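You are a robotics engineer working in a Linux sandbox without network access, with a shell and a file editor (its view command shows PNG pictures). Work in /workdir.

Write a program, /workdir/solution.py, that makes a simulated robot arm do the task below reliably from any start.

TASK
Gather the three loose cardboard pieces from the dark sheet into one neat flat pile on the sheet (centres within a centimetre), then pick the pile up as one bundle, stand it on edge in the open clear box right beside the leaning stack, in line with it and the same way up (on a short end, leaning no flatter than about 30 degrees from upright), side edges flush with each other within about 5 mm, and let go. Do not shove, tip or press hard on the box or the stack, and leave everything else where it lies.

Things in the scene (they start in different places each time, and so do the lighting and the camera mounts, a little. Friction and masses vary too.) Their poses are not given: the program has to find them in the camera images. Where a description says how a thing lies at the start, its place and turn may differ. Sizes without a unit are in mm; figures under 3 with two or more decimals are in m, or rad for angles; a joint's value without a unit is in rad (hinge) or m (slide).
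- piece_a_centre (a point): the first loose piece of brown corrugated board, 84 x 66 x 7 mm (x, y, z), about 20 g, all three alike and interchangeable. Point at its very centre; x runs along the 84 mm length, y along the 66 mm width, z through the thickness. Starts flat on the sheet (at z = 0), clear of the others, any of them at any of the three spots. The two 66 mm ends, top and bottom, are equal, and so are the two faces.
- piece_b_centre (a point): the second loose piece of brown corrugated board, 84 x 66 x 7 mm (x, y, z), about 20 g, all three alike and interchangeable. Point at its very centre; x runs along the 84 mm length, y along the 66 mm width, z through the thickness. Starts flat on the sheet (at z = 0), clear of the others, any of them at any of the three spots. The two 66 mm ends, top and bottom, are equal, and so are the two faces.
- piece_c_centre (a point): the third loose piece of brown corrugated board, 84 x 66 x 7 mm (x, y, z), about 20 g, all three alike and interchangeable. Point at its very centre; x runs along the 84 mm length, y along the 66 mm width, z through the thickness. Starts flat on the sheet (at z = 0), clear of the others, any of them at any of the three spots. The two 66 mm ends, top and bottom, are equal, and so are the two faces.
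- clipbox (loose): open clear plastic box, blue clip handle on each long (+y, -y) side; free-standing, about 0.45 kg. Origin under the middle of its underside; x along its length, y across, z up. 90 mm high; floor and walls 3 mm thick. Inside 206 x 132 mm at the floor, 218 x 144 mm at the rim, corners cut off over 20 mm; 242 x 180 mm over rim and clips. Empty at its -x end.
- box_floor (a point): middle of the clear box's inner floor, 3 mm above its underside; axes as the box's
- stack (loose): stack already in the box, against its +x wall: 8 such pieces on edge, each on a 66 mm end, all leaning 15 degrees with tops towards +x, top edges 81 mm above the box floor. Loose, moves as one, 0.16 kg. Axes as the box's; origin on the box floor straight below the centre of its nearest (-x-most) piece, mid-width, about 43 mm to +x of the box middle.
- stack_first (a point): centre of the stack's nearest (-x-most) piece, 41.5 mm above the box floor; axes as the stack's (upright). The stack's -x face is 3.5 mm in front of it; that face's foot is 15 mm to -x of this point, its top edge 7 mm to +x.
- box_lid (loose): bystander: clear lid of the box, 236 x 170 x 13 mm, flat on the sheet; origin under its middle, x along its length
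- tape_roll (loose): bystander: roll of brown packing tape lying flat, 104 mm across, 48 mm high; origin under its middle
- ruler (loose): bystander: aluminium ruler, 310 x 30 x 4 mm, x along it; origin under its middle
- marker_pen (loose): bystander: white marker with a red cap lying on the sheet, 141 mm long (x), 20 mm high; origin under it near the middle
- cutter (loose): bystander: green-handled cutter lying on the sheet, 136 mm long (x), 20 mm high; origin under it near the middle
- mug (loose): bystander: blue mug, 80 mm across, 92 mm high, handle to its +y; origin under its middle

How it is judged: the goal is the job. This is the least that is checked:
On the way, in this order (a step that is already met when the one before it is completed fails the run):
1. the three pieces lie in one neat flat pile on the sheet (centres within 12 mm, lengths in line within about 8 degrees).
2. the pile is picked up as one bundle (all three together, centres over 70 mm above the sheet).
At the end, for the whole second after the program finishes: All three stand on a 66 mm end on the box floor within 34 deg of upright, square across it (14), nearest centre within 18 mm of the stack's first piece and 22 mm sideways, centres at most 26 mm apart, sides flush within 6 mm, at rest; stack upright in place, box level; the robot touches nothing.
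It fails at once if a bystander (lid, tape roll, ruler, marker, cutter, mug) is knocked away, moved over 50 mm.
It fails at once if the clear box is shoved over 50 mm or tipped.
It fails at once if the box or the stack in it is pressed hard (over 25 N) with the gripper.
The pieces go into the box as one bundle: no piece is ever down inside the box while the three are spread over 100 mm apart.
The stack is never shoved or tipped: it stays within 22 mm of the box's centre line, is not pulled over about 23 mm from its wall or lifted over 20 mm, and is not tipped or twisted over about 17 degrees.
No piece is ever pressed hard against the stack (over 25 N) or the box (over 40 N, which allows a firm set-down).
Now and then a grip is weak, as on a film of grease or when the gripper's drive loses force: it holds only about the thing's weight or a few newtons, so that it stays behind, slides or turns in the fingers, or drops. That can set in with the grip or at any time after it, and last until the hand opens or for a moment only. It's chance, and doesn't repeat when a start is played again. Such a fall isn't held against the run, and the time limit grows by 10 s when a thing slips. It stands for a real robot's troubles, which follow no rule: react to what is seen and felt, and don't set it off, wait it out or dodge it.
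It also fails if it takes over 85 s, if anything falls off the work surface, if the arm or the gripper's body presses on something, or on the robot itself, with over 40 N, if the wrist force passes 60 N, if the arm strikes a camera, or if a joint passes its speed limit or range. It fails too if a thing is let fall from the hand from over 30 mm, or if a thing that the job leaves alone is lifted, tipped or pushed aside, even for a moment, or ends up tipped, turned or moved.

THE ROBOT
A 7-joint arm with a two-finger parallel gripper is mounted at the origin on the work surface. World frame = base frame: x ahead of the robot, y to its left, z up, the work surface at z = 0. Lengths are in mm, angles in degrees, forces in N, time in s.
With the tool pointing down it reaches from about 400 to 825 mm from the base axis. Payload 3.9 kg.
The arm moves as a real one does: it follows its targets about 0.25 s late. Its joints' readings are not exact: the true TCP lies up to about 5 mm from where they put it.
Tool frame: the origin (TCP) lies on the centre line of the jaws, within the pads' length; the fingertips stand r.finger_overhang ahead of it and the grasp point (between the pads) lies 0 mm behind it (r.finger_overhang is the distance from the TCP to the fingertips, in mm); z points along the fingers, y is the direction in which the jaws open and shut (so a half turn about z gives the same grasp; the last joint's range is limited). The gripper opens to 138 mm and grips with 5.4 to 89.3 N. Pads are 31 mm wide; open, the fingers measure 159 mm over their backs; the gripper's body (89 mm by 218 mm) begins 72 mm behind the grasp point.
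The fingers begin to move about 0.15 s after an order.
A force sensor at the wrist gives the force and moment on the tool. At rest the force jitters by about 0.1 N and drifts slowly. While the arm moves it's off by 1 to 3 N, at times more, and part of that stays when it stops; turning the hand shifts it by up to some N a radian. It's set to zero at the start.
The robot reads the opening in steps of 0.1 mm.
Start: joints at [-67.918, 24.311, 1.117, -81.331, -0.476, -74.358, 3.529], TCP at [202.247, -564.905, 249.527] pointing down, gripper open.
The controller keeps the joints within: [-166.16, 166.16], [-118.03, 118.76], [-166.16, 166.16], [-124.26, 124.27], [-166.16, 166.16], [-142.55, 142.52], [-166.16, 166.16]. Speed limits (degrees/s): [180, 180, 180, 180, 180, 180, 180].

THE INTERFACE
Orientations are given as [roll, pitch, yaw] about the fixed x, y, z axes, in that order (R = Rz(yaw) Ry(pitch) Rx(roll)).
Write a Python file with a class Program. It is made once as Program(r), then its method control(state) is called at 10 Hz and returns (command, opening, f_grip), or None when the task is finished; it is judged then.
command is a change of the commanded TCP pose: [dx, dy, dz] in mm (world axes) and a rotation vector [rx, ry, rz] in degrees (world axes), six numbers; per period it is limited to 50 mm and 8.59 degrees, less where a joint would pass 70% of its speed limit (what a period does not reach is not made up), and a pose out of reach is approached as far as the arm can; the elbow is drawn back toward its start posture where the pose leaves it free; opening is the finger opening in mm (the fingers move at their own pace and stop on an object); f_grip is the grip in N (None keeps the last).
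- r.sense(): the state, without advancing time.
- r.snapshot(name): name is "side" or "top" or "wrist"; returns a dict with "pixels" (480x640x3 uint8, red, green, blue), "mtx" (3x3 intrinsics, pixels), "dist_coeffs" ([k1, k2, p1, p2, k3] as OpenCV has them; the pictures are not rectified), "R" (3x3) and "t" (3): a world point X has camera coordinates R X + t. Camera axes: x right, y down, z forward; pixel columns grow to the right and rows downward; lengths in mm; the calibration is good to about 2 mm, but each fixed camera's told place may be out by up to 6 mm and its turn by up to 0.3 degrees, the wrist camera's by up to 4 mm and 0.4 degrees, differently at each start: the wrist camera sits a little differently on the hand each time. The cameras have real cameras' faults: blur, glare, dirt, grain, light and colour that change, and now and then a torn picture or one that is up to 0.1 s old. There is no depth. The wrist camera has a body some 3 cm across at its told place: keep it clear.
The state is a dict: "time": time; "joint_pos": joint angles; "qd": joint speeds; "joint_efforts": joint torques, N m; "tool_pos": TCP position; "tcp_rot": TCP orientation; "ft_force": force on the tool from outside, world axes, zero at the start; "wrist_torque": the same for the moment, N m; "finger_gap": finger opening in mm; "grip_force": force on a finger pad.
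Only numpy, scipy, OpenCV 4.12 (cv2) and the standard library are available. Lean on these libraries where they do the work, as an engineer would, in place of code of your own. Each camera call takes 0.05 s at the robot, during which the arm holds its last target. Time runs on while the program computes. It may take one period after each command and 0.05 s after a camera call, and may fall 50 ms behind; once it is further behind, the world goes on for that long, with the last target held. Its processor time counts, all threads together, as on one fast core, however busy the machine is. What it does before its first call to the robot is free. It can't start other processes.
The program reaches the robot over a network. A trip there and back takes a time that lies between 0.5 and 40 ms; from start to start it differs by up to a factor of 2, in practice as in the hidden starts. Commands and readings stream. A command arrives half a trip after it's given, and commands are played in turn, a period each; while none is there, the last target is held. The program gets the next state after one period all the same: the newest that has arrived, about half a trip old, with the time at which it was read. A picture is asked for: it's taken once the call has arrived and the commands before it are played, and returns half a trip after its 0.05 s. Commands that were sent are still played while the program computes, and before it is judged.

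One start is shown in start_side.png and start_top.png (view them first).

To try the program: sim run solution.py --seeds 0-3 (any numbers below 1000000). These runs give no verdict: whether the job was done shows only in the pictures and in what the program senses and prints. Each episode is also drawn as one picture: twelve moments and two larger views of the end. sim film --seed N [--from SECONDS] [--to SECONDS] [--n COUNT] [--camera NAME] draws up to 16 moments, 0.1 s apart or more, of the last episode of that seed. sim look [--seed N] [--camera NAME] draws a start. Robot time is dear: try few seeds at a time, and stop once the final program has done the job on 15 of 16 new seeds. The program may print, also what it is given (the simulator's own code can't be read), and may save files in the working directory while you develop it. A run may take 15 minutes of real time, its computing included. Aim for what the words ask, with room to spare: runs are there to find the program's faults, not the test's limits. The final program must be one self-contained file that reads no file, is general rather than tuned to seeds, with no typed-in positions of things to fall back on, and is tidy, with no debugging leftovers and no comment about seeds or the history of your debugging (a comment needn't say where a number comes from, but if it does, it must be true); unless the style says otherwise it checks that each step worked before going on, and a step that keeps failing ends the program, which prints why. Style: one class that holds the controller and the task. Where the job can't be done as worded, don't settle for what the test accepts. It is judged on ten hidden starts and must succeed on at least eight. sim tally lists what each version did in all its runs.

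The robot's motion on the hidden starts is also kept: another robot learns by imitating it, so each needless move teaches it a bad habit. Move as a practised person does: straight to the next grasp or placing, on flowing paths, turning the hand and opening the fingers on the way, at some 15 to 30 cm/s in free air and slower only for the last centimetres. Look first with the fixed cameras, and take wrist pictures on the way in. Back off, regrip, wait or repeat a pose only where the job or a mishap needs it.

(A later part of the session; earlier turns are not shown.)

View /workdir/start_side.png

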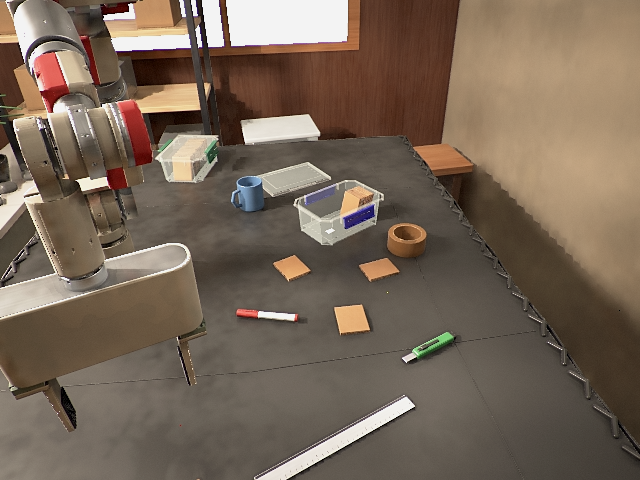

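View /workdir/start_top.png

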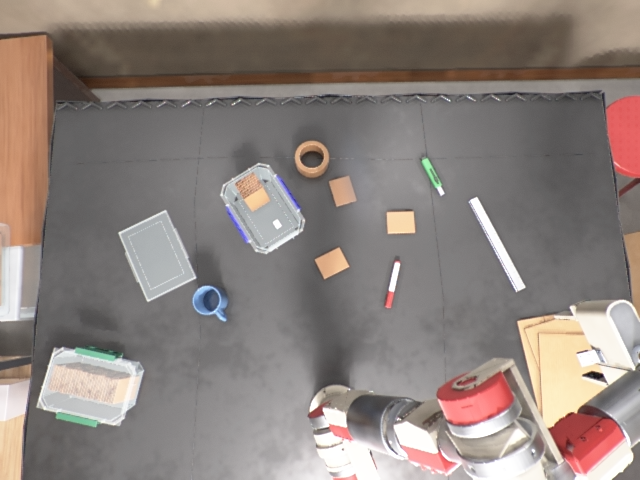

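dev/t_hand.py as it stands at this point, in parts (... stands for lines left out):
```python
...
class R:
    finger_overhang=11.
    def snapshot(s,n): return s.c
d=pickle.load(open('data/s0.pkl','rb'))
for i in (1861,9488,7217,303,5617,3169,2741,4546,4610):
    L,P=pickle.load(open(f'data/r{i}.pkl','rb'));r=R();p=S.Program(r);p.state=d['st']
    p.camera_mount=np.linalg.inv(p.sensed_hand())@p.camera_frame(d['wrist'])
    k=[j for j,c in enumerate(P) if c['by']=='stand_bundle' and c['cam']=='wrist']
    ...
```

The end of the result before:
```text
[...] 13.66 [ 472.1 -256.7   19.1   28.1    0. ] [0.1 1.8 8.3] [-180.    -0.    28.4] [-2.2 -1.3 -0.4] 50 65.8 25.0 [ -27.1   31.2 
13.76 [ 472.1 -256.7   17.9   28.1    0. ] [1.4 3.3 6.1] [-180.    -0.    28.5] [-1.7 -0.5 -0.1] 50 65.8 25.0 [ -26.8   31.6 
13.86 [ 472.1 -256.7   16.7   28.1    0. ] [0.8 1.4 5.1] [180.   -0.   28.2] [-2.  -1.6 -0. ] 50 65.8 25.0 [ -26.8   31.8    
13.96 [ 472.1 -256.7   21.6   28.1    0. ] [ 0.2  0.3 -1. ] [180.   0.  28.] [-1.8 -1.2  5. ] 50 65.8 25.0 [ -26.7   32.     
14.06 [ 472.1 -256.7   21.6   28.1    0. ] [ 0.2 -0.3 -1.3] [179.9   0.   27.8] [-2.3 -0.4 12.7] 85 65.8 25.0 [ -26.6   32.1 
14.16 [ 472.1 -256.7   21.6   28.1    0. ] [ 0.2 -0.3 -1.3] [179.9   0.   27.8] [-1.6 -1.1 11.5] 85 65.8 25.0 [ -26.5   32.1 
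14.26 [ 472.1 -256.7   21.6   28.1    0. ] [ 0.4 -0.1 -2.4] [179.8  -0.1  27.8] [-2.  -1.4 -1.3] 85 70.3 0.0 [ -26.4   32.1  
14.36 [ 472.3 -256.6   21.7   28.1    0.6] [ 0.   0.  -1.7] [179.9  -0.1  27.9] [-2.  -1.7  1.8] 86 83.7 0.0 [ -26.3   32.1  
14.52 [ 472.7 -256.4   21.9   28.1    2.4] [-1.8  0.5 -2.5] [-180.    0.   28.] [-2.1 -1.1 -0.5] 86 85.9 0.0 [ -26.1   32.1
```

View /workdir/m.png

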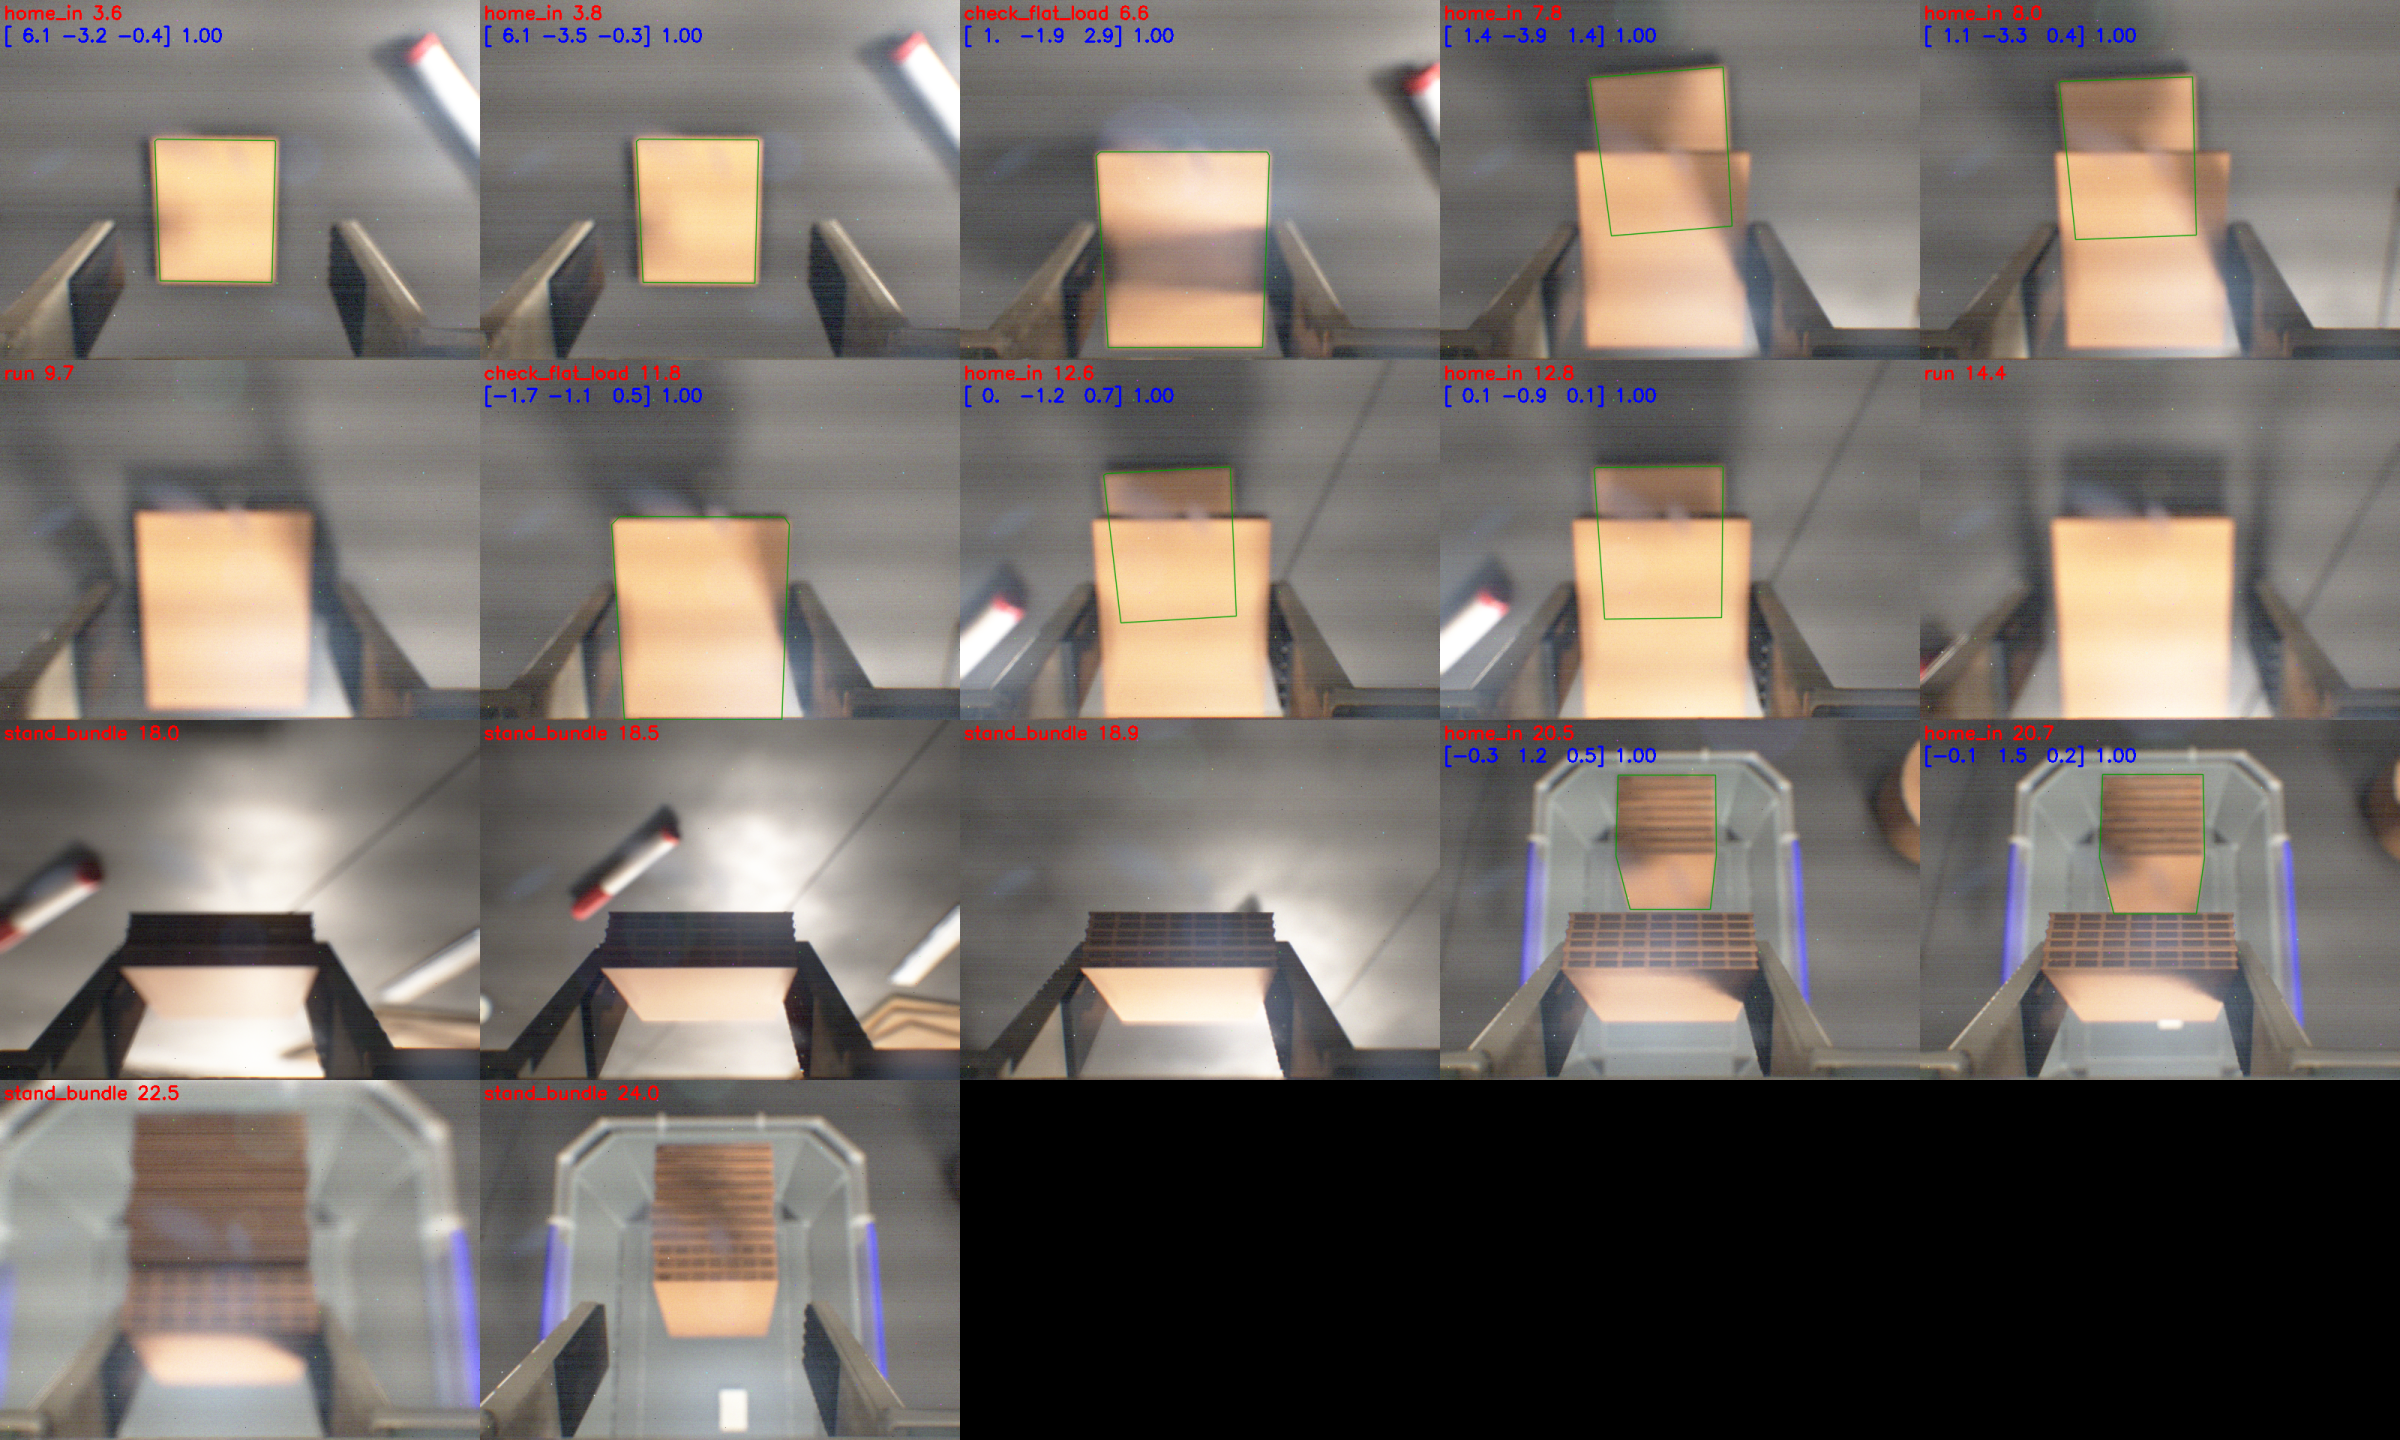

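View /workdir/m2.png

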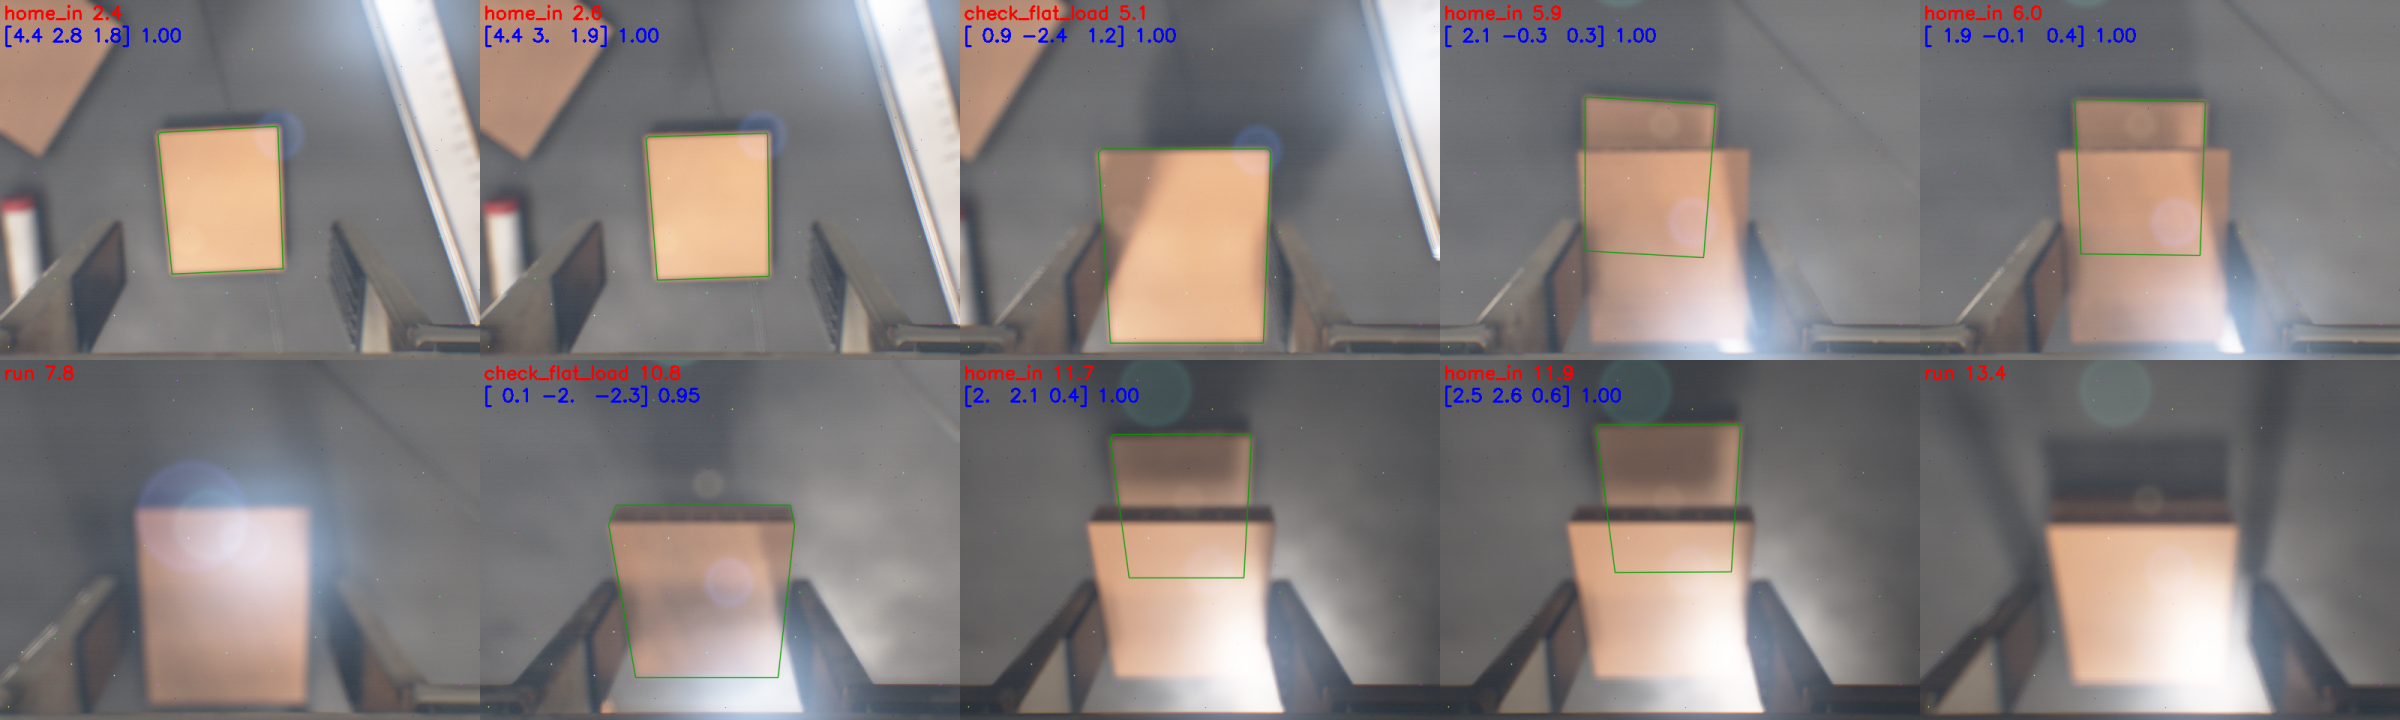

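```bash
cd /workdir; python3 - <<'E'
s=open('solution.py').read()
def rep(a,b):
    global s
    assert s.count(a)>=1,a
    s=s.replace(a,b)
def between(a,b,new):
    global s
    i=s.index(a);j=s.index(b,i) if b else len(s);s=s[:i]+new+s[j:]
rep('''A spot is (x, y, yaw, count): a piece or a pile lying on the sheet.  Units: mm, degrees, N, s.
''','''A spot is (x, y, yaw, count, length, width): a piece, a pile or a heap lying on the sheet.
A grip is the frame of what is held, given in the tool frame.  Units: mm, degrees, N, s.

A step that goes wrong raises InterruptedError; the program then looks at the sheet afresh and
carries on from what it finds.  RuntimeError ends the program.
''')
between("SPEED, TURN_SPEED","HOVER =",'''SPEED, TURN_SPEED, CREEP = 290.0, 72.0, 10.0
FIRM, GENTLE, LOOSE = 25.0, 15.0, 6.0   # grips: carrying, in the box, letting the load pivot
CONTACT, KNOCK = 2.5, 7.0               # force that means contact when creeping, when moving
PLAYS = (13.0, 10.0, 7.0)               # room between an open finger and the piece
''')
rep("FOOT_GAP = 2.5 ","FOOT_GAP = 3.0 ")
rep("MAX_MISHAPS = 4","TRIES = 5")
rep("PAD_HALF, FINGER = 15.5, 10.5","PAD_HALF, FINGER, WIDEST = 15.5, 10.5, 138.0\nBODY = np.array([(-45, -109, -170), (45, 109, -72)])")
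rep("((-45, -109, -170), (45, 109, -72)),","BODY,")
rep("        self.opening = 138.0\n","        self.opening, self.force = WIDEST, FIRM\n")
rep("        self.task = self.run()\n","""        self.disturbed = False              # a mishap has left counts and piles uncertain
        self.camera_mount = None            # the wrist camera's frame in the tool frame
        self.stack = None                   # the stack's frame
        self.tall = []                      # fences around the box, the tape roll and the mug
        self.obstacles = None               # points on all that must not be touched
        self.bundle_tilt, self.lean = BUNDLE_TILTS[0], LEAN
        self.task = self.run()
""")
rep("return command, self.opening, GRIP","return command, self.opening, self.force")
between("    def glide_to_height","    def wait(",'''    def glide_to(self, pose, least=4, delay=0):
        return self.glide(pose - self.goal, self.periods(pose - self.goal, least), delay)

    def halt(self):
        self.goal, self.glides = self.sent.copy(), []

    @staticmethod
    def above(pose, height):
        return pose + [0, 0, height, 0, 0]

    def behind(self, pose, distance):
        """The pose drawn back level, away from the camera's side of the hand."""
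        return pose - np.r_[distance * self.frame(yaw=pose[3])[:2, 0], 0, 0, 0]

''')
rep("""                self.load = None
                raise""","""                self.load = None
                raise""")
between("    def touch_down","    # ---------------------------------------------------------------- geometry",'''    def touch_down(self, lowest):
        """Finish the glides, then creep down until something is felt.

        The arm strays sideways as it slows, so it creeps only while it is on its line.
        Returns the height of contact, or None if there is none above the lowest height."""
        forces, strays = [], [0.0]
        for tick in range(70):
            position = self.state["tool_pos"]
            forces.append(self.state["ft_force"][2])
            strays.append(np.hypot(*(position - self.goal[:3])[:2]))
            moving = any(n - i > 1 for _, i, n in self.glides)
            felt = forces[-1] - np.median(forces[-8:]) > (KNOCK if moving else CONTACT)
            if felt or (self.load is None and self.state["grip_force"] > 1.2 and tick > 1):
                self.halt()
                self.glide([0, 0, position[2] + 1 - self.goal[2], 0, 0], 1)
                return position[2]
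            if position[2] < lowest:
                break
            if not moving and (max(strays[-2:]) < 2.5 or tick > 25):
                self.glide([0, 0, -CREEP * PERIOD, 0, 0], 1)
            yield from self.wait(1)
        return None

    def close(self):
        """Close the fingers on whatever is between them; returns the gap."""
        self.opening = WIDTH - 16
        gap = np.inf
        for tick in range(15):
            yield
            before, gap = gap, self.state["finger_gap"]
            if tick >= 4 and before - gap < 0.3:
                break
        self.load_width = gap
        return gap

    def let_go(self, play):
        self.load, self.opening = None, min(WIDEST, self.load_width + 2 * play)
        self.force = FIRM
        for _ in range(12):
            yield
            if self.state["finger_gap"] > (self.load_width + self.opening) / 2 - 1:
                return
        raise RuntimeError("the fingers do not open")

''')
rep('''    def strain(self''','''    def play(self, pose, width, points=None):
        """The widest play beside a thing that keeps the open fingers clear of its neighbours."""
        points = self.obstacles if points is None else points
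        room = [self.clearance(pose, width + 2 * play, points) for play in PLAYS]
        return next(p for p, r in zip(PLAYS, room) if r >= min(10, room[-1] - 1))

    def strain(self''')
rep('''        mask = np.zeros(picture["brown"].shape, np.uint8)
        for solid in solids + ([] if load is None else [load]):''','''        solids.append(list(itertools.product((0, BODY[1, 0] + 2), (-70, 70), (-72,))))
        mask = np.zeros(picture["brown"].shape, np.uint8)
        for solid in solids + ([] if load is None else [load]):''')
rep('covered by the fingers and by a load','covered by the gripper and by another solid')
rep("def hidden_by_hand(self, picture, load=None):","def hidden_by_hand(self, picture, other=None):")
rep("([] if load is None else [load])","([] if other is None else [other])")
rep("np.array([x, y, spot[2] + dyaw, spot[3]])","np.array([x, y, spot[2] + dyaw, *spot[3:]])")
rep('def brown_blobs(self, picture):','def brown_blobs(self, picture, ignore=()):')
rep('''        as (x, y, yaw, length, width, share of that rectangle which is filled)."""''','''        as (x, y, yaw, length, width, share of that rectangle which is filled).
        What the solids to be ignored cover in the picture is left out."""''')
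rep('''        blobs = []
        for level''','''        eye = self.camera_frame(picture)[:3, 3]
        for solid in ignore:
            shadow = eye[:2] + (solid - eye)[:, :2] * (eye[2] - THICK) / (eye[2] - solid[:, 2:])
            self.blank(board, shadow, 4)
        blobs = []
        for level''')
rep('''    def hidden_by_hand''','''    @staticmethod
    def blank(sheet, points, margin):
        """Clear the part of a sheet map that the points enclose, and a margin around it."""
        hull = cv2.convexHull(np.int32(np.rint((points[:, :2] - MAP_ORIGIN) / MAP_STEP)))
        cv2.fillConvexPoly(sheet, hull, 0)
        cv2.polylines(sheet, [hull], True, 0, 1 + int(2 * margin / MAP_STEP))

    def hidden_by_hand''')
between("            hull = cv2.convexHull(np.int32(np.rint((outline","        mask = cv2.morphologyEx(mask, cv2.MORPH_OPEN, np.ones((4","            self.blank(mask, outline, 6)\n")
rep("(*blob[:3], 1), (5, 5, 8)","(*blob[:3], 1, LENGTH, WIDTH), (5, 5, 8)")
rep("self.slab(spot[3]))\n\n    def survey","self.slab(*spot[3:]))\n\n    def survey")
rep('''    def in_box(self''','''    def find_spots(self, least_bearing, most_bearing):
        """All the cardboard that the top camera sees on the sheet between two bearings."""
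        picture = self.take("top", frames=3)
        blobs = [b for b in self.brown_blobs(picture, self.tall)
                 if least_bearing < self.bearing(b) < most_bearing and 300 < np.hypot(*b[:2]) < 850]
        spots = []
        while blobs:
            same = [b for b in blobs if np.hypot(b[0] - blobs[0][0], b[1] - blobs[0][1]) < 20]
            blobs = [b for b in blobs if b not in same]
            x, y, yaw, length, width, _ = same[len(same) // 2]
            if len(same) > 1 and all(np.hypot(*(s[:2] - (x, y))) > s[4] / 2 for s in spots):
                spot = np.array([x, y, yaw, 1, length, width])
                if length < LENGTH + 9 and width < WIDTH + 9:
                    spot = self.fit_spot(picture, (*spot[:4], LENGTH, WIDTH), (5, 5, 8))[0]
                spots.append(spot)
        for spot in spots:
            spot[:2] += self.bias
            spot[3] = max(1, 4 - len(spots))
        return spots

    def in_box(self''')
rep('''    def tip_drop''','''    @staticmethod
    def bearing(point):
        return np.degrees(np.arctan2(point[1], point[0]))

    def tip_drop''')
rep("np.degrees(np.arctan2(spot[1], spot[0]))","self.bearing(spot)")
rep("np.degrees(np.arctan2(pose[1], pose[0]))","self.bearing(pose)")
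between("        tall = [self.fence","        return spots[:3]",'''        self.tall = [self.fence(box, RIM), self.find_ring(top, "brown", 52, 48),
                     self.find_ring(top, "teal", 40, 92)]
        low = self.find_low_things(top, self.tall + [self.outline(s) for s in spots])
        self.obstacles = np.vstack(self.tall + [low])
''')
rep('''        return spots[:3]
''','''        return spots[:3]

    def sight_spot(self, picture, spot, span):
        seen, quality = self.fit_spot(picture, spot, (span, span, 4),
                                      self.hidden_by_hand(picture, self.load))
        return seen if quality > 0.6 else None

    def sight_stack(self, picture):
        stack, quality = self.fit_stack(picture, self.stack, (12, 12, 3),
                                        self.hidden_by_hand(picture, self.load))
        return stack if quality > 0.6 else None

    def sight_flat_load(self, picture, grip, count):
        """The grip on a load carried flat, as the wrist camera sees it, or None."""
        change, quality = self.fit(
            picture, "board",
            lambda dx, dy: self.apply(picture["hand"] @ grip @ self.frame(dx, dy), self.slab(count)),
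            (8, 8), self.hidden_by_hand(picture))
        return grip @ self.frame(*change) if quality > 0.6 else None

    def sight_bundle_face(self, picture, grip):
        """How far the foot of the bundle's lit face seems to have risen, or None if it is gone."""
        foot = np.array(list(itertools.product(
            (-LENGTH / 2, 0), (-WIDTH / 2, WIDTH / 2), (3 * THICK,))))
        hidden = self.hidden_by_hand(picture)
        hidden[:int(self.project(picture, self.apply(picture["hand"] @ grip, [18, 0, 21]))[1])] = 1
        hidden[:int(self.project(picture, self.apply(picture["hand"] @ grip, [-12, 0, 21]))[1])] = 1
        (_, rise), quality = self.fit(
            picture, "brown",
            lambda dy, dz: self.apply(picture["hand"] @ grip @ self.frame(0, dy, dz), foot),
            (5, 10), hidden)
        return rise if quality > 0.6 else None

    def sight_bundle(self, picture, grip):
        """The grip on the bundle as the wrist camera sees it, or None if it is far from usual."""
        def moved(dy, dz, pitch):
            return self.frame(0, dy, 0, 0, pitch) @ grip @ self.frame(0, 0, dz)

        stack = self.apply(np.linalg.inv(picture["hand"]) @ self.stack, STACK)
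        change, quality = self.fit(
            picture, "brown", lambda *x: self.apply(picture["hand"] @ moved(*x), self.slab(3)),
            (5, 7, 12), self.hidden_by_hand(picture, stack))
        usual = quality > 0.6 and abs(change[1]) < 8 and abs(change[2]) < 10
        return moved(*change) if usual else None

    def sight_placed_bundle(self, picture):
        """(Gap at its foot, offset sideways) of a bundle leaning on the stack, or None."""
        def shape(gap, aside):
            lean = self.lean_for(gap + 20)
            pieces = [self.apply(self.leaning(self.stack, lean, gap + 20 + i * THICK / np.cos(
                np.radians(lean)), aside), self.slab(1)) for i in range(3)]
            return np.vstack([self.apply(self.stack, STACK), *pieces])

        (gap, aside), quality = self.fit(picture, "brown", shape, (28, 10),
                                         self.hidden_by_hand(picture))
        return (gap + 20, aside) if quality > 0.7 and gap + 20 > -10 else None
''')
rep("(LENGTH if turn % 180 else WIDTH) + 2 * PLAY,","(LENGTH if turn % 180 else WIDTH) + 2 * PLAYS[1],")
between("            others = [self.fence","            room = self.clearance(pose, (LEN","")
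rep("np.vstack([self.obstacles] + others))","self.obstacles if final else self.around(spots, i))")
rep('''    def plan(self''','''    def around(self, spots, i):
        """Points on all that lies around one of the spots."""
        return np.vstack([self.obstacles] + [self.fence(self.outline(s), s[3] * THICK)
                                             for j, s in enumerate(spots) if j != i])

    def plan(self''')
between("    def standing_pose",None,'''    @staticmethod
    def lean_for(gap):
        """The lean of a piece that rests on the stack with a gap at its foot."""
        return LEAN + np.degrees(np.arcsin(np.clip(gap * np.cos(np.radians(LEAN)) / LENGTH, -1, 1)))

    def leaning(self, stack, lean, gap, aside=0.0):
        """The frame of a bundle that stands on the box floor in front of the stack."""
        return stack @ self.frame(STACK_FOOT - gap, aside, pitch=lean - 90) @ self.frame(LENGTH / 2)

    def pose_for(self, bundle, grip):
        hand = bundle @ np.linalg.inv(grip)
        _, tilt, yaw = Rotation.from_matrix(hand[:3, :3]).as_euler("xyz", degrees=True)
        return np.r_[hand[:3, 3] + [0, 0, self.table or 0], yaw, tilt]

    def standing_pose(self, grip, stack=None):
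        """The pose that stands a bundle, held by the given grip, beside the stack."""
        gap = FOOT_GAP + LENGTH * np.radians(self.lean - LEAN)
        return self.pose_for(self.leaning(self.stack if stack is None else stack, self.lean, gap), grip)

    def shift_map(self, spots, i, seen):
        """Take a wrist sighting of one spot as the correction for all the top camera's places."""
        shift = seen[:2] - spots[i][:2]
        self.bias = self.bias + shift
        self.stack = self.frame(*shift) @ self.stack
        self.obstacles = self.obstacles + [*shift, 0]
        for spot in spots:
            spot[:2] += shift
        spots[i] = seen

    # ---------------------------------------------------------------- the task

    def home_in(self, look, aim, pose, margin):
        """At the end of a travel, sink to a margin above a pose, steering by wrist pictures.

        look(picture) returns a sighting or None; aim(sighting) returns the pose to head for.
        Pictures are taken until two agree, since one may be torn or late."""
        yield from self.finish_glides(but=1)
        self.glide_to(self.above(pose, margin), least=9, delay=1)
        yield from self.wait(2)
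        sighting = None
        for _ in range(4):
            new = look(self.take("wrist"))
            if new is not None:
                change = aim(new) - pose
                change[3] = self.wrap(change[3])
                self.glide(change)
                if sighting is not None and np.hypot(*change[:2]) < 2:
                    return new
                sighting, pose = new, pose + change
            yield from self.wait(1)
        return sighting

    def check(self, look):
        """The first sighting in up to two wrist pictures, or None."""
        sighting = look(self.take("wrist"))
        if sighting is None:
            yield from self.wait(1)
            sighting = look(self.take("wrist"))
        return sighting

    def straddle(self, spots, i, turn, tilt=0.0, shift=0.0):
        """Bring the open fingers down onto the sheet on either side of a spot."""
        def aim(spot):
            return self.grasp_pose(spot, turn, tilt, shift)

        pose, width = aim(spots[i]), spots[i][4 if turn % 180 else 5]
        self.opening = min(WIDEST, width + 2 * self.play(pose, width, self.around(spots, i)))
        margin = 5 if self.table is None else 3
        change = pose - self.goal
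        if np.hypot(*change[:2]) < 25 and abs(change[3]) < 10 and change[2] > -25:
            self.glide_to(self.above(pose, margin), least=4 + int(abs(change[4]) / 4))
        elif self.is_neat(spots[i]):
            self.start_travel(self.above(pose, HOVER + 10))
            seen = yield from self.home_in(lambda p: self.sight_spot(p, spots[i], 14),
                                           aim, pose, margin)
            if seen is not None:
                self.shift_map(spots, i, seen)
            elif not self.disturbed:
                raise InterruptedError("the piece is not where it was seen")
        else:
            self.start_travel(self.above(pose, HOVER))
            yield from self.finish_glides(but=1)
            self.glide_to(self.above(pose, margin), least=10, delay=1)
        height = yield from self.touch_down(pose[2] - 8)
        if height is None:
            raise RuntimeError("the fingers do not find the sheet")
        if height > pose[2] + (6.5 if self.table is None else 5):
            raise InterruptedError("a finger has landed on something")
        self.table = height - self.tip_drop(tilt)

    def grasp(self, spots, i, turn, tilt, shift=0.0):
        """Grip all that lies at a spot; returns the grip."""
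        yield from self.straddle(spots, i, turn, tilt, shift)
        gap = yield from self.close()
        if abs(gap - (LENGTH if turn % 180 else WIDTH)) > 4:
            raise InterruptedError(f"the fingers closed to an unexpected {gap:.0f} mm")
        position = self.state["tool_pos"]
        ahead = self.frame(yaw=self.goal[3])[:2, 0] @ (spots[i][:2] - position[:2])
        grip = (np.linalg.inv(self.hand([0, 0, position[2], 0, tilt]))
                @ self.frame(ahead, 0, self.table, turn % 180))
        self.load = self.apply(grip, self.slab(spots[i][3]))
        return grip

    def move_spot(self, spots, i, turn, j, target_turn, tilt):
        """Lay what lies at one spot on another."""
        grip = yield from self.grasp(spots, i, turn, tilt)

        def aim(spot):
            pose = self.grasp_pose(spot, target_turn, tilt)
            pose[:2] += spot[:2] - (self.hand(pose) @ grip)[:2, 3]
            return pose

        periods = self.start_travel(self.behind(self.above(aim(spots[j]), HOVER), PEEK))
        yield from self.wait(min(7, periods // 2))
        seen = yield from self.check(lambda p: self.sight_flat_load(p, grip, spots[i][3]))
        if seen is not None:
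            grip, self.load = seen, self.apply(seen, self.slab(spots[i][3]))
        pose, rest = aim(spots[j]), spots[j][3] * THICK
        seen = yield from self.home_in(lambda p: self.sight_spot(p, spots[j], 9), aim, pose, rest + 3)
        if seen is not None:
            self.shift_map(spots, j, seen)
        height = yield from self.touch_down(pose[2] - 4)
        yield from self.wait(1)
        yield from self.let_go(self.play(pose, self.load_width))
        heights = (THICK, rest) if self.disturbed else (rest,)
        if height is None or min(abs(height - pose[2] - h) for h in heights) > 4.5:
            raise InterruptedError("the load did not come down flat on its target")
        spots[j][3] = min(3, spots[i][3] + spots[j][3])
        del spots[i]

    def carry_bundle(self, spots, turn):
        """Pick up the pile and bring it over the box; returns the grip."""
        grip = yield from self.grasp(spots, 0, turn, self.bundle_tilt, BUNDLE_SHIFT)
        start = self.goal.copy()
        self.start_travel(self.behind(self.above(self.standing_pose(grip), RIM + 15), 42))
        yield from self.wait(7)
        rise = yield from self.check(lambda p: self.sight_bundle_face(p, grip))
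        trouble = "the bundle has turned in the fingers"
        if rise is not None and abs(rise) < 9:
            yield from self.finish_glides(but=3)
            seen = yield from self.check(lambda p: self.sight_bundle(p, grip))
            if seen is not None:
                yield from self.finish_glides(but=1)
                if not self.pieces_left():
                    self.load = self.apply(seen, self.slab(3))
                    return seen
                trouble = "a piece has stayed on the sheet"
        yield from self.lay_back(start)
        raise InterruptedError(trouble)

    def pieces_left(self):
        picture = self.take("top")
        limit = self.bearing(self.state["tool_pos"]) - 10
        return self.find_pieces(picture, [b for b in self.brown_blobs(picture, self.tall)
                                          if -55 < self.bearing(b) < limit and 300 < b[0] < 850])

    def set_down_bundle(self, grip):
        self.force = GENTLE
        yield from self.touch_down(self.standing_pose(grip)[2] - 8)
        yield from self.wait(1)
        yield from self.let_go(PLAYS[-1])

    def stand_bundle(self, spots, turn):
        grip = yield from self.carry_bundle(spots, turn)
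        seen = yield from self.home_in(self.sight_stack, lambda s: self.standing_pose(grip, s),
                                       self.standing_pose(grip), 6)
        if seen is not None:
            self.stack = seen
        yield from self.set_down_bundle(grip)

    def finish_in_box(self):
        """Withdraw and look at the bundle; stand it up again if it leans too flat or aside.

        Returns whether there is a bundle by the stack."""
        grip = self.usual_grip()
        for _ in range(3):
            view = self.behind(self.above(self.standing_pose(grip), 85), 25)
            yield from self.wait(self.glide_to(view, least=7) + 1)
            seen = yield from self.check(self.sight_placed_bundle)
            if seen is None:
                return False
            gap, aside = seen
            if self.lean_for(gap) < self.lean + 9 and abs(aside) < 9:
                return True
            print("The bundle does not stand well; standing it up again.")
            self.opening = WIDTH + 2 * PLAYS[1]
            pose = self.pose_for(self.leaning(self.stack, self.lean_for(gap), gap, aside), grip)
            self.glide_to(self.above(pose, 60), least=7)
            yield from self.finish_glides(but=2)
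            yield from self.wait(self.glide_to(self.above(pose, 1), least=10) + 5)
            if abs((yield from self.close()) - WIDTH) > 4:
                break
            self.load = self.apply(grip, self.slab(3))
            yield from self.wait(self.glide([0, 0, 22, 0, 0]) - 2)
            self.glide_to(self.above(self.standing_pose(grip), 16), least=10)
            yield from self.set_down_bundle(grip)
        raise RuntimeError("the bundle will not stand beside the stack")

    # ---------------------------------------------------------------- after a mishap

    def lay_back(self, start):
        """Lay the bundle flat near where it was taken up, drawing it along in a loose grip so
        that it pivots on its foot if it hangs."""
        def cost(pose):
            room = min(self.clearance(p, WIDTH + 2 * PLAYS[0], self.obstacles, self.load)
                       for p in (pose, self.behind(pose, 50)))
            return (max(0, 25 - room) ** 2 + 15 * self.strain(pose)
                    + np.hypot(*(pose - start)[:2]) / 10)

        self.halt()
        pose = min((start + [dx, dy, 0, 0, 0] for dx in range(-90, 91, 30)
                    for dy in range(-90, 91, 30)), key=cost)
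        self.start_travel(self.behind(self.above(pose, 70), 75))
        yield from self.finish_glides()
        yield from self.wait(self.glide_to(self.above(pose, 3), least=14) // 4)
        self.force = LOOSE
        yield from self.finish_glides(but=-2)
        yield from self.touch_down(pose[2] - 4)
        yield from self.let_go(PLAYS[0])

    def take_stock(self, spots):
        """Move the arm out of the top camera's view and find the pieces again."""
        self.disturbed = True
        self.opening = max(self.state["finger_gap"], WIDTH + 2 * PLAYS[1])
        yield from self.wait(2)
        side = min(-35, min(self.bearing(p) for p in spots + [self.goal]) - 18)
        x, y, _ = self.apply(self.frame(yaw=side), [560, 0, 0])
        self.start_travel(np.array([x, y, 200, np.clip(self.goal[3], side - 60, side + 60), 0]))
        yield from self.finish_glides(but=-1)
        spots = self.find_spots(side + 5, 60)
        if not 1 <= len(spots) <= 3:
            raise RuntimeError(f"the pieces seem to lie in {len(spots)} places on the sheet")
        return spots

    @staticmethod
    def is_neat(spot):
        return (spot[4], spot[5]) == (LENGTH, WIDTH)

    def square_up(self, spots, i):
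        """Push a heap into a neat pile by closing the fingers across it, then along it."""
        if spots[i][4] > WIDEST - 10:
            raise RuntimeError("the pieces lie in a heap too wide for the fingers")
        for across in (5, 4):
            if across == 5 and spots[i][5] < WIDTH + 9:
                continue
            turn = min((t + 90 * (across == 4) for t in (0, 180)), key=lambda t: abs(
                self.grasp_pose(spots[i], t)[3] - self.goal[3]) + 5 * self.strain(
                self.grasp_pose(spots[i], t)))
            yield from self.straddle(spots, i, turn)
            spots[i][across] = yield from self.close()
            yield from self.let_go(PLAYS[-1])
        if spots[i][5] > spots[i][4]:
            spots[i][2:] = spots[i][2] + 90, spots[i][3], spots[i][5], spots[i][4]
        if abs(spots[i][4] - LENGTH) > 4 or not -4 < spots[i][5] - WIDTH < 9:
            raise InterruptedError("the heap has not closed up into a pile")
        spots[i][4:] = LENGTH, WIDTH

    def run(self):
        spots = self.survey()
        self.choose_bundle_grip()
        for _ in range(TRIES):
            try:
                for i, spot in enumerate(spots):
                    if not self.is_neat(spot):
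                        yield from self.square_up(spots, i)
                while len(spots) > 1:
                    yield from self.move_spot(spots, *self.plan(spots))
                yield from self.stand_bundle(spots, self.plan(spots)[1])
            except InterruptedError as mishap:
                print(f"Mishap: {mishap}.")
                self.halt()
            if self.in_box(self.goal) and (yield from self.finish_in_box()):
                print("The bundle stands beside the stack.")
                return
            spots = yield from self.take_stock(spots)
        raise RuntimeError(f"the job has gone wrong {TRIES} times")
''')
rep("""        hidden[:int(self.project(picture, self.apply(picture["hand"] @ grip, [18, 0, 21]))[1])] = 1
""","")
rep("(-LENGTH / 2, 0), (-WIDTH","(-LENGTH / 2, 20), (-WIDTH")
rep("[-12, 0, 21]","[5, 0, 3 * THICK]")
open('solution.py','w').write(s)
E
cat > dev/t_hand.py <<'E'
from dev.u import *
import solution as S,time,itertools,sys
class R:
    finger_overhang=11.
    def snapshot(s,n): return s.c
d=pickle.load(open('data/s0.pkl','rb'))
f0=S.Program.fit
def fit(s,*a):
    o=f0(s,*a);print('   %s %.2f'%o,end='');return o
S.Program.fit=fit
for i in (1861,9488,7217,303,5617,3169,2741,4546,4610):
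    L,P=pickle.load(open(f'data/r{i}.pkl','rb'));r=R();p=S.Program(r);p.state=d['st']
    p.camera_mount=np.linalg.inv(p.sensed_hand())@p.camera_frame(d['wrist'])
    k=[j for j,c in enumerate(P) if c['by']=='stand_bundle' and c['cam']=='wrist']
    print(i)
    for j in list(range(k[0],k[0]+4))+[k[-1]]:
        c=P[j]
        if c['cam']!='wrist':continue
        r.c=c;p.state=c['st'];pic=p.take('wrist');ld=c['load'];p.stack=c['stack']
        print('  %.1f'%c['st']['time'],end='')
        if ld is None: p.sight_placed_bundle(pic);print();continue
        g=np.eye(4);g[:3,0]=(ld[4]-ld[0])/84;g[:3,1]=(ld[2]-ld[0])/66;g[:3,2]=(ld[1]-ld[0])/21;g[:3,3]=ld[::2].mean(0)
        p.sight_bundle_face(pic,g);p.sight_bundle(pic,g);print()
E
OMP_NUM_THREADS=1 python3 -m dev.t_hand;OMP_NUM_THREADS=1 python3 -m dev.t_survey | cut -c1-110 | awk '$2!=4'
```

```text
1861
  17.1   [0. 0.] 0.00   [-0.75  1.93  2.55] 0.78
  17.6   [0. 0.] 0.00   [-0.12  2.01  1.2 ] 0.95
  18.1   [0. 0.] 0.00   [0.5  2.19 2.4 ] 0.97
  19.2   [0. 0.] 0.00   [0.   2.01 2.7 ] 1.00
  22.8   [ 2.45 -2.12] 1.00
9488
  17.9   [0. 0.] 0.00   [ 0.75  2.98 -1.8 ] 0.97
  18.4   [0. 0.] 0.00   [-0.38  1.31  1.95] 0.95
  18.9   [0. 0.] 0.00   [ 1.06  2.1  -0.45] 1.00
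  19.9   [0. 0.] 0.00   [ 0.69  1.84 -0.45] 0.72
  23.3   [9.8  2.62] 1.00
7217
  17.4   [0. 0.] 0.00   [ 2.62  0.61 -3.45] 1.00
  17.9   [0. 0.] 0.00   [0. 0. 0.] 0.00
  18.4   [0. 0.] 0.00   [ 1.69 -0.35 -1.2 ] 1.00
  19.6   [0. 0.] 0.00   [ 2.44  0.35 -3.3 ] 0.84
  22.6   [-8.4  -0.88] 1.00
303
  18.0   [0. 0.] 0.00   [ 1.81  2.98 -3.3 ] 0.72
  18.5   [0. 0.] 0.00   [  2.    -6.74 -12.45] 0.16
  18.9   [0. 0.] 0.00   [1.44 0.35 0.3 ] 0.53
  20.5   [0. 0.] 0.00   [1.75 1.49 1.35] 0.72
  24.0   [-8.4  -0.75] 1.00
5617
  17.1   [0. 0.] 0.00   [-0.69  1.23 -1.2 ] 0.71
  17.6   [0. 0.] 0.00   [-0.44  1.4  -2.1 ] 0.70
  18.1   [0. 0.] 0.00   [0.   1.23 0.45] 1.00
  18.9   [0. 0.] 0.00   [-0.31  1.31  1.2 ] 1.00
  22.3   [-11.55  -0.75] 1.00
3169
  17.0   [0. 0.] 0.00   [0.   1.14 0.75] 1.00
  17.4   [0. 0.] 0.00   [-0.25  1.05  1.65] 1.00
  17.9   [0. 0.] 0.00   [-0.19  0.88  1.65] 1.00
  19.8   [0. 0.] 0.00   [-0.69  0.7   1.2 ] 0.72
  23.3   [-8.4   1.12] 1.00
2741
  16.6   [0. 0.] 0.00   [-0.38 -2.36 -0.6 ] 0.02
  17.0   [0. 0.] 0.00   [-0.06  3.33  3.9 ] 0.00
  17.5   [0. 0.] 0.00   [3.19 0.18 0.3 ] 1.00
  18.5   [0. 0.] 0.00   [2.56 0.09 0.15] 0.82
  22.0   [-3.5  -1.75] 1.00
4546
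  17.6   [0. 0.] 0.00   [-0.31  1.75  3.6 ] 0.92
  18.2   [0. 0.] 0.00   [0.   1.66 2.4 ] 0.97
  18.7   [0. 0.] 0.00   [0.   1.66 2.4 ] 0.97
  23.1   [-2.45  1.62] 1.00
4610
  17.4   [0. 0.] 0.00   [0.   4.55 5.85] 0.00
  18.0   [0. 0.] 0.00   [-0.06  2.98 -0.3 ] 0.97
  18.9   [0. 0.] 0.00   [0.   1.93 2.55] 1.00
  23.5   [ 4.2 -4. ] 1.00
/workdir/solution.py:354: RuntimeWarning: invalid value encountered in cast
  corners = np.int32(self.project(picture, self.apply(picture["hand"], solid)))
```

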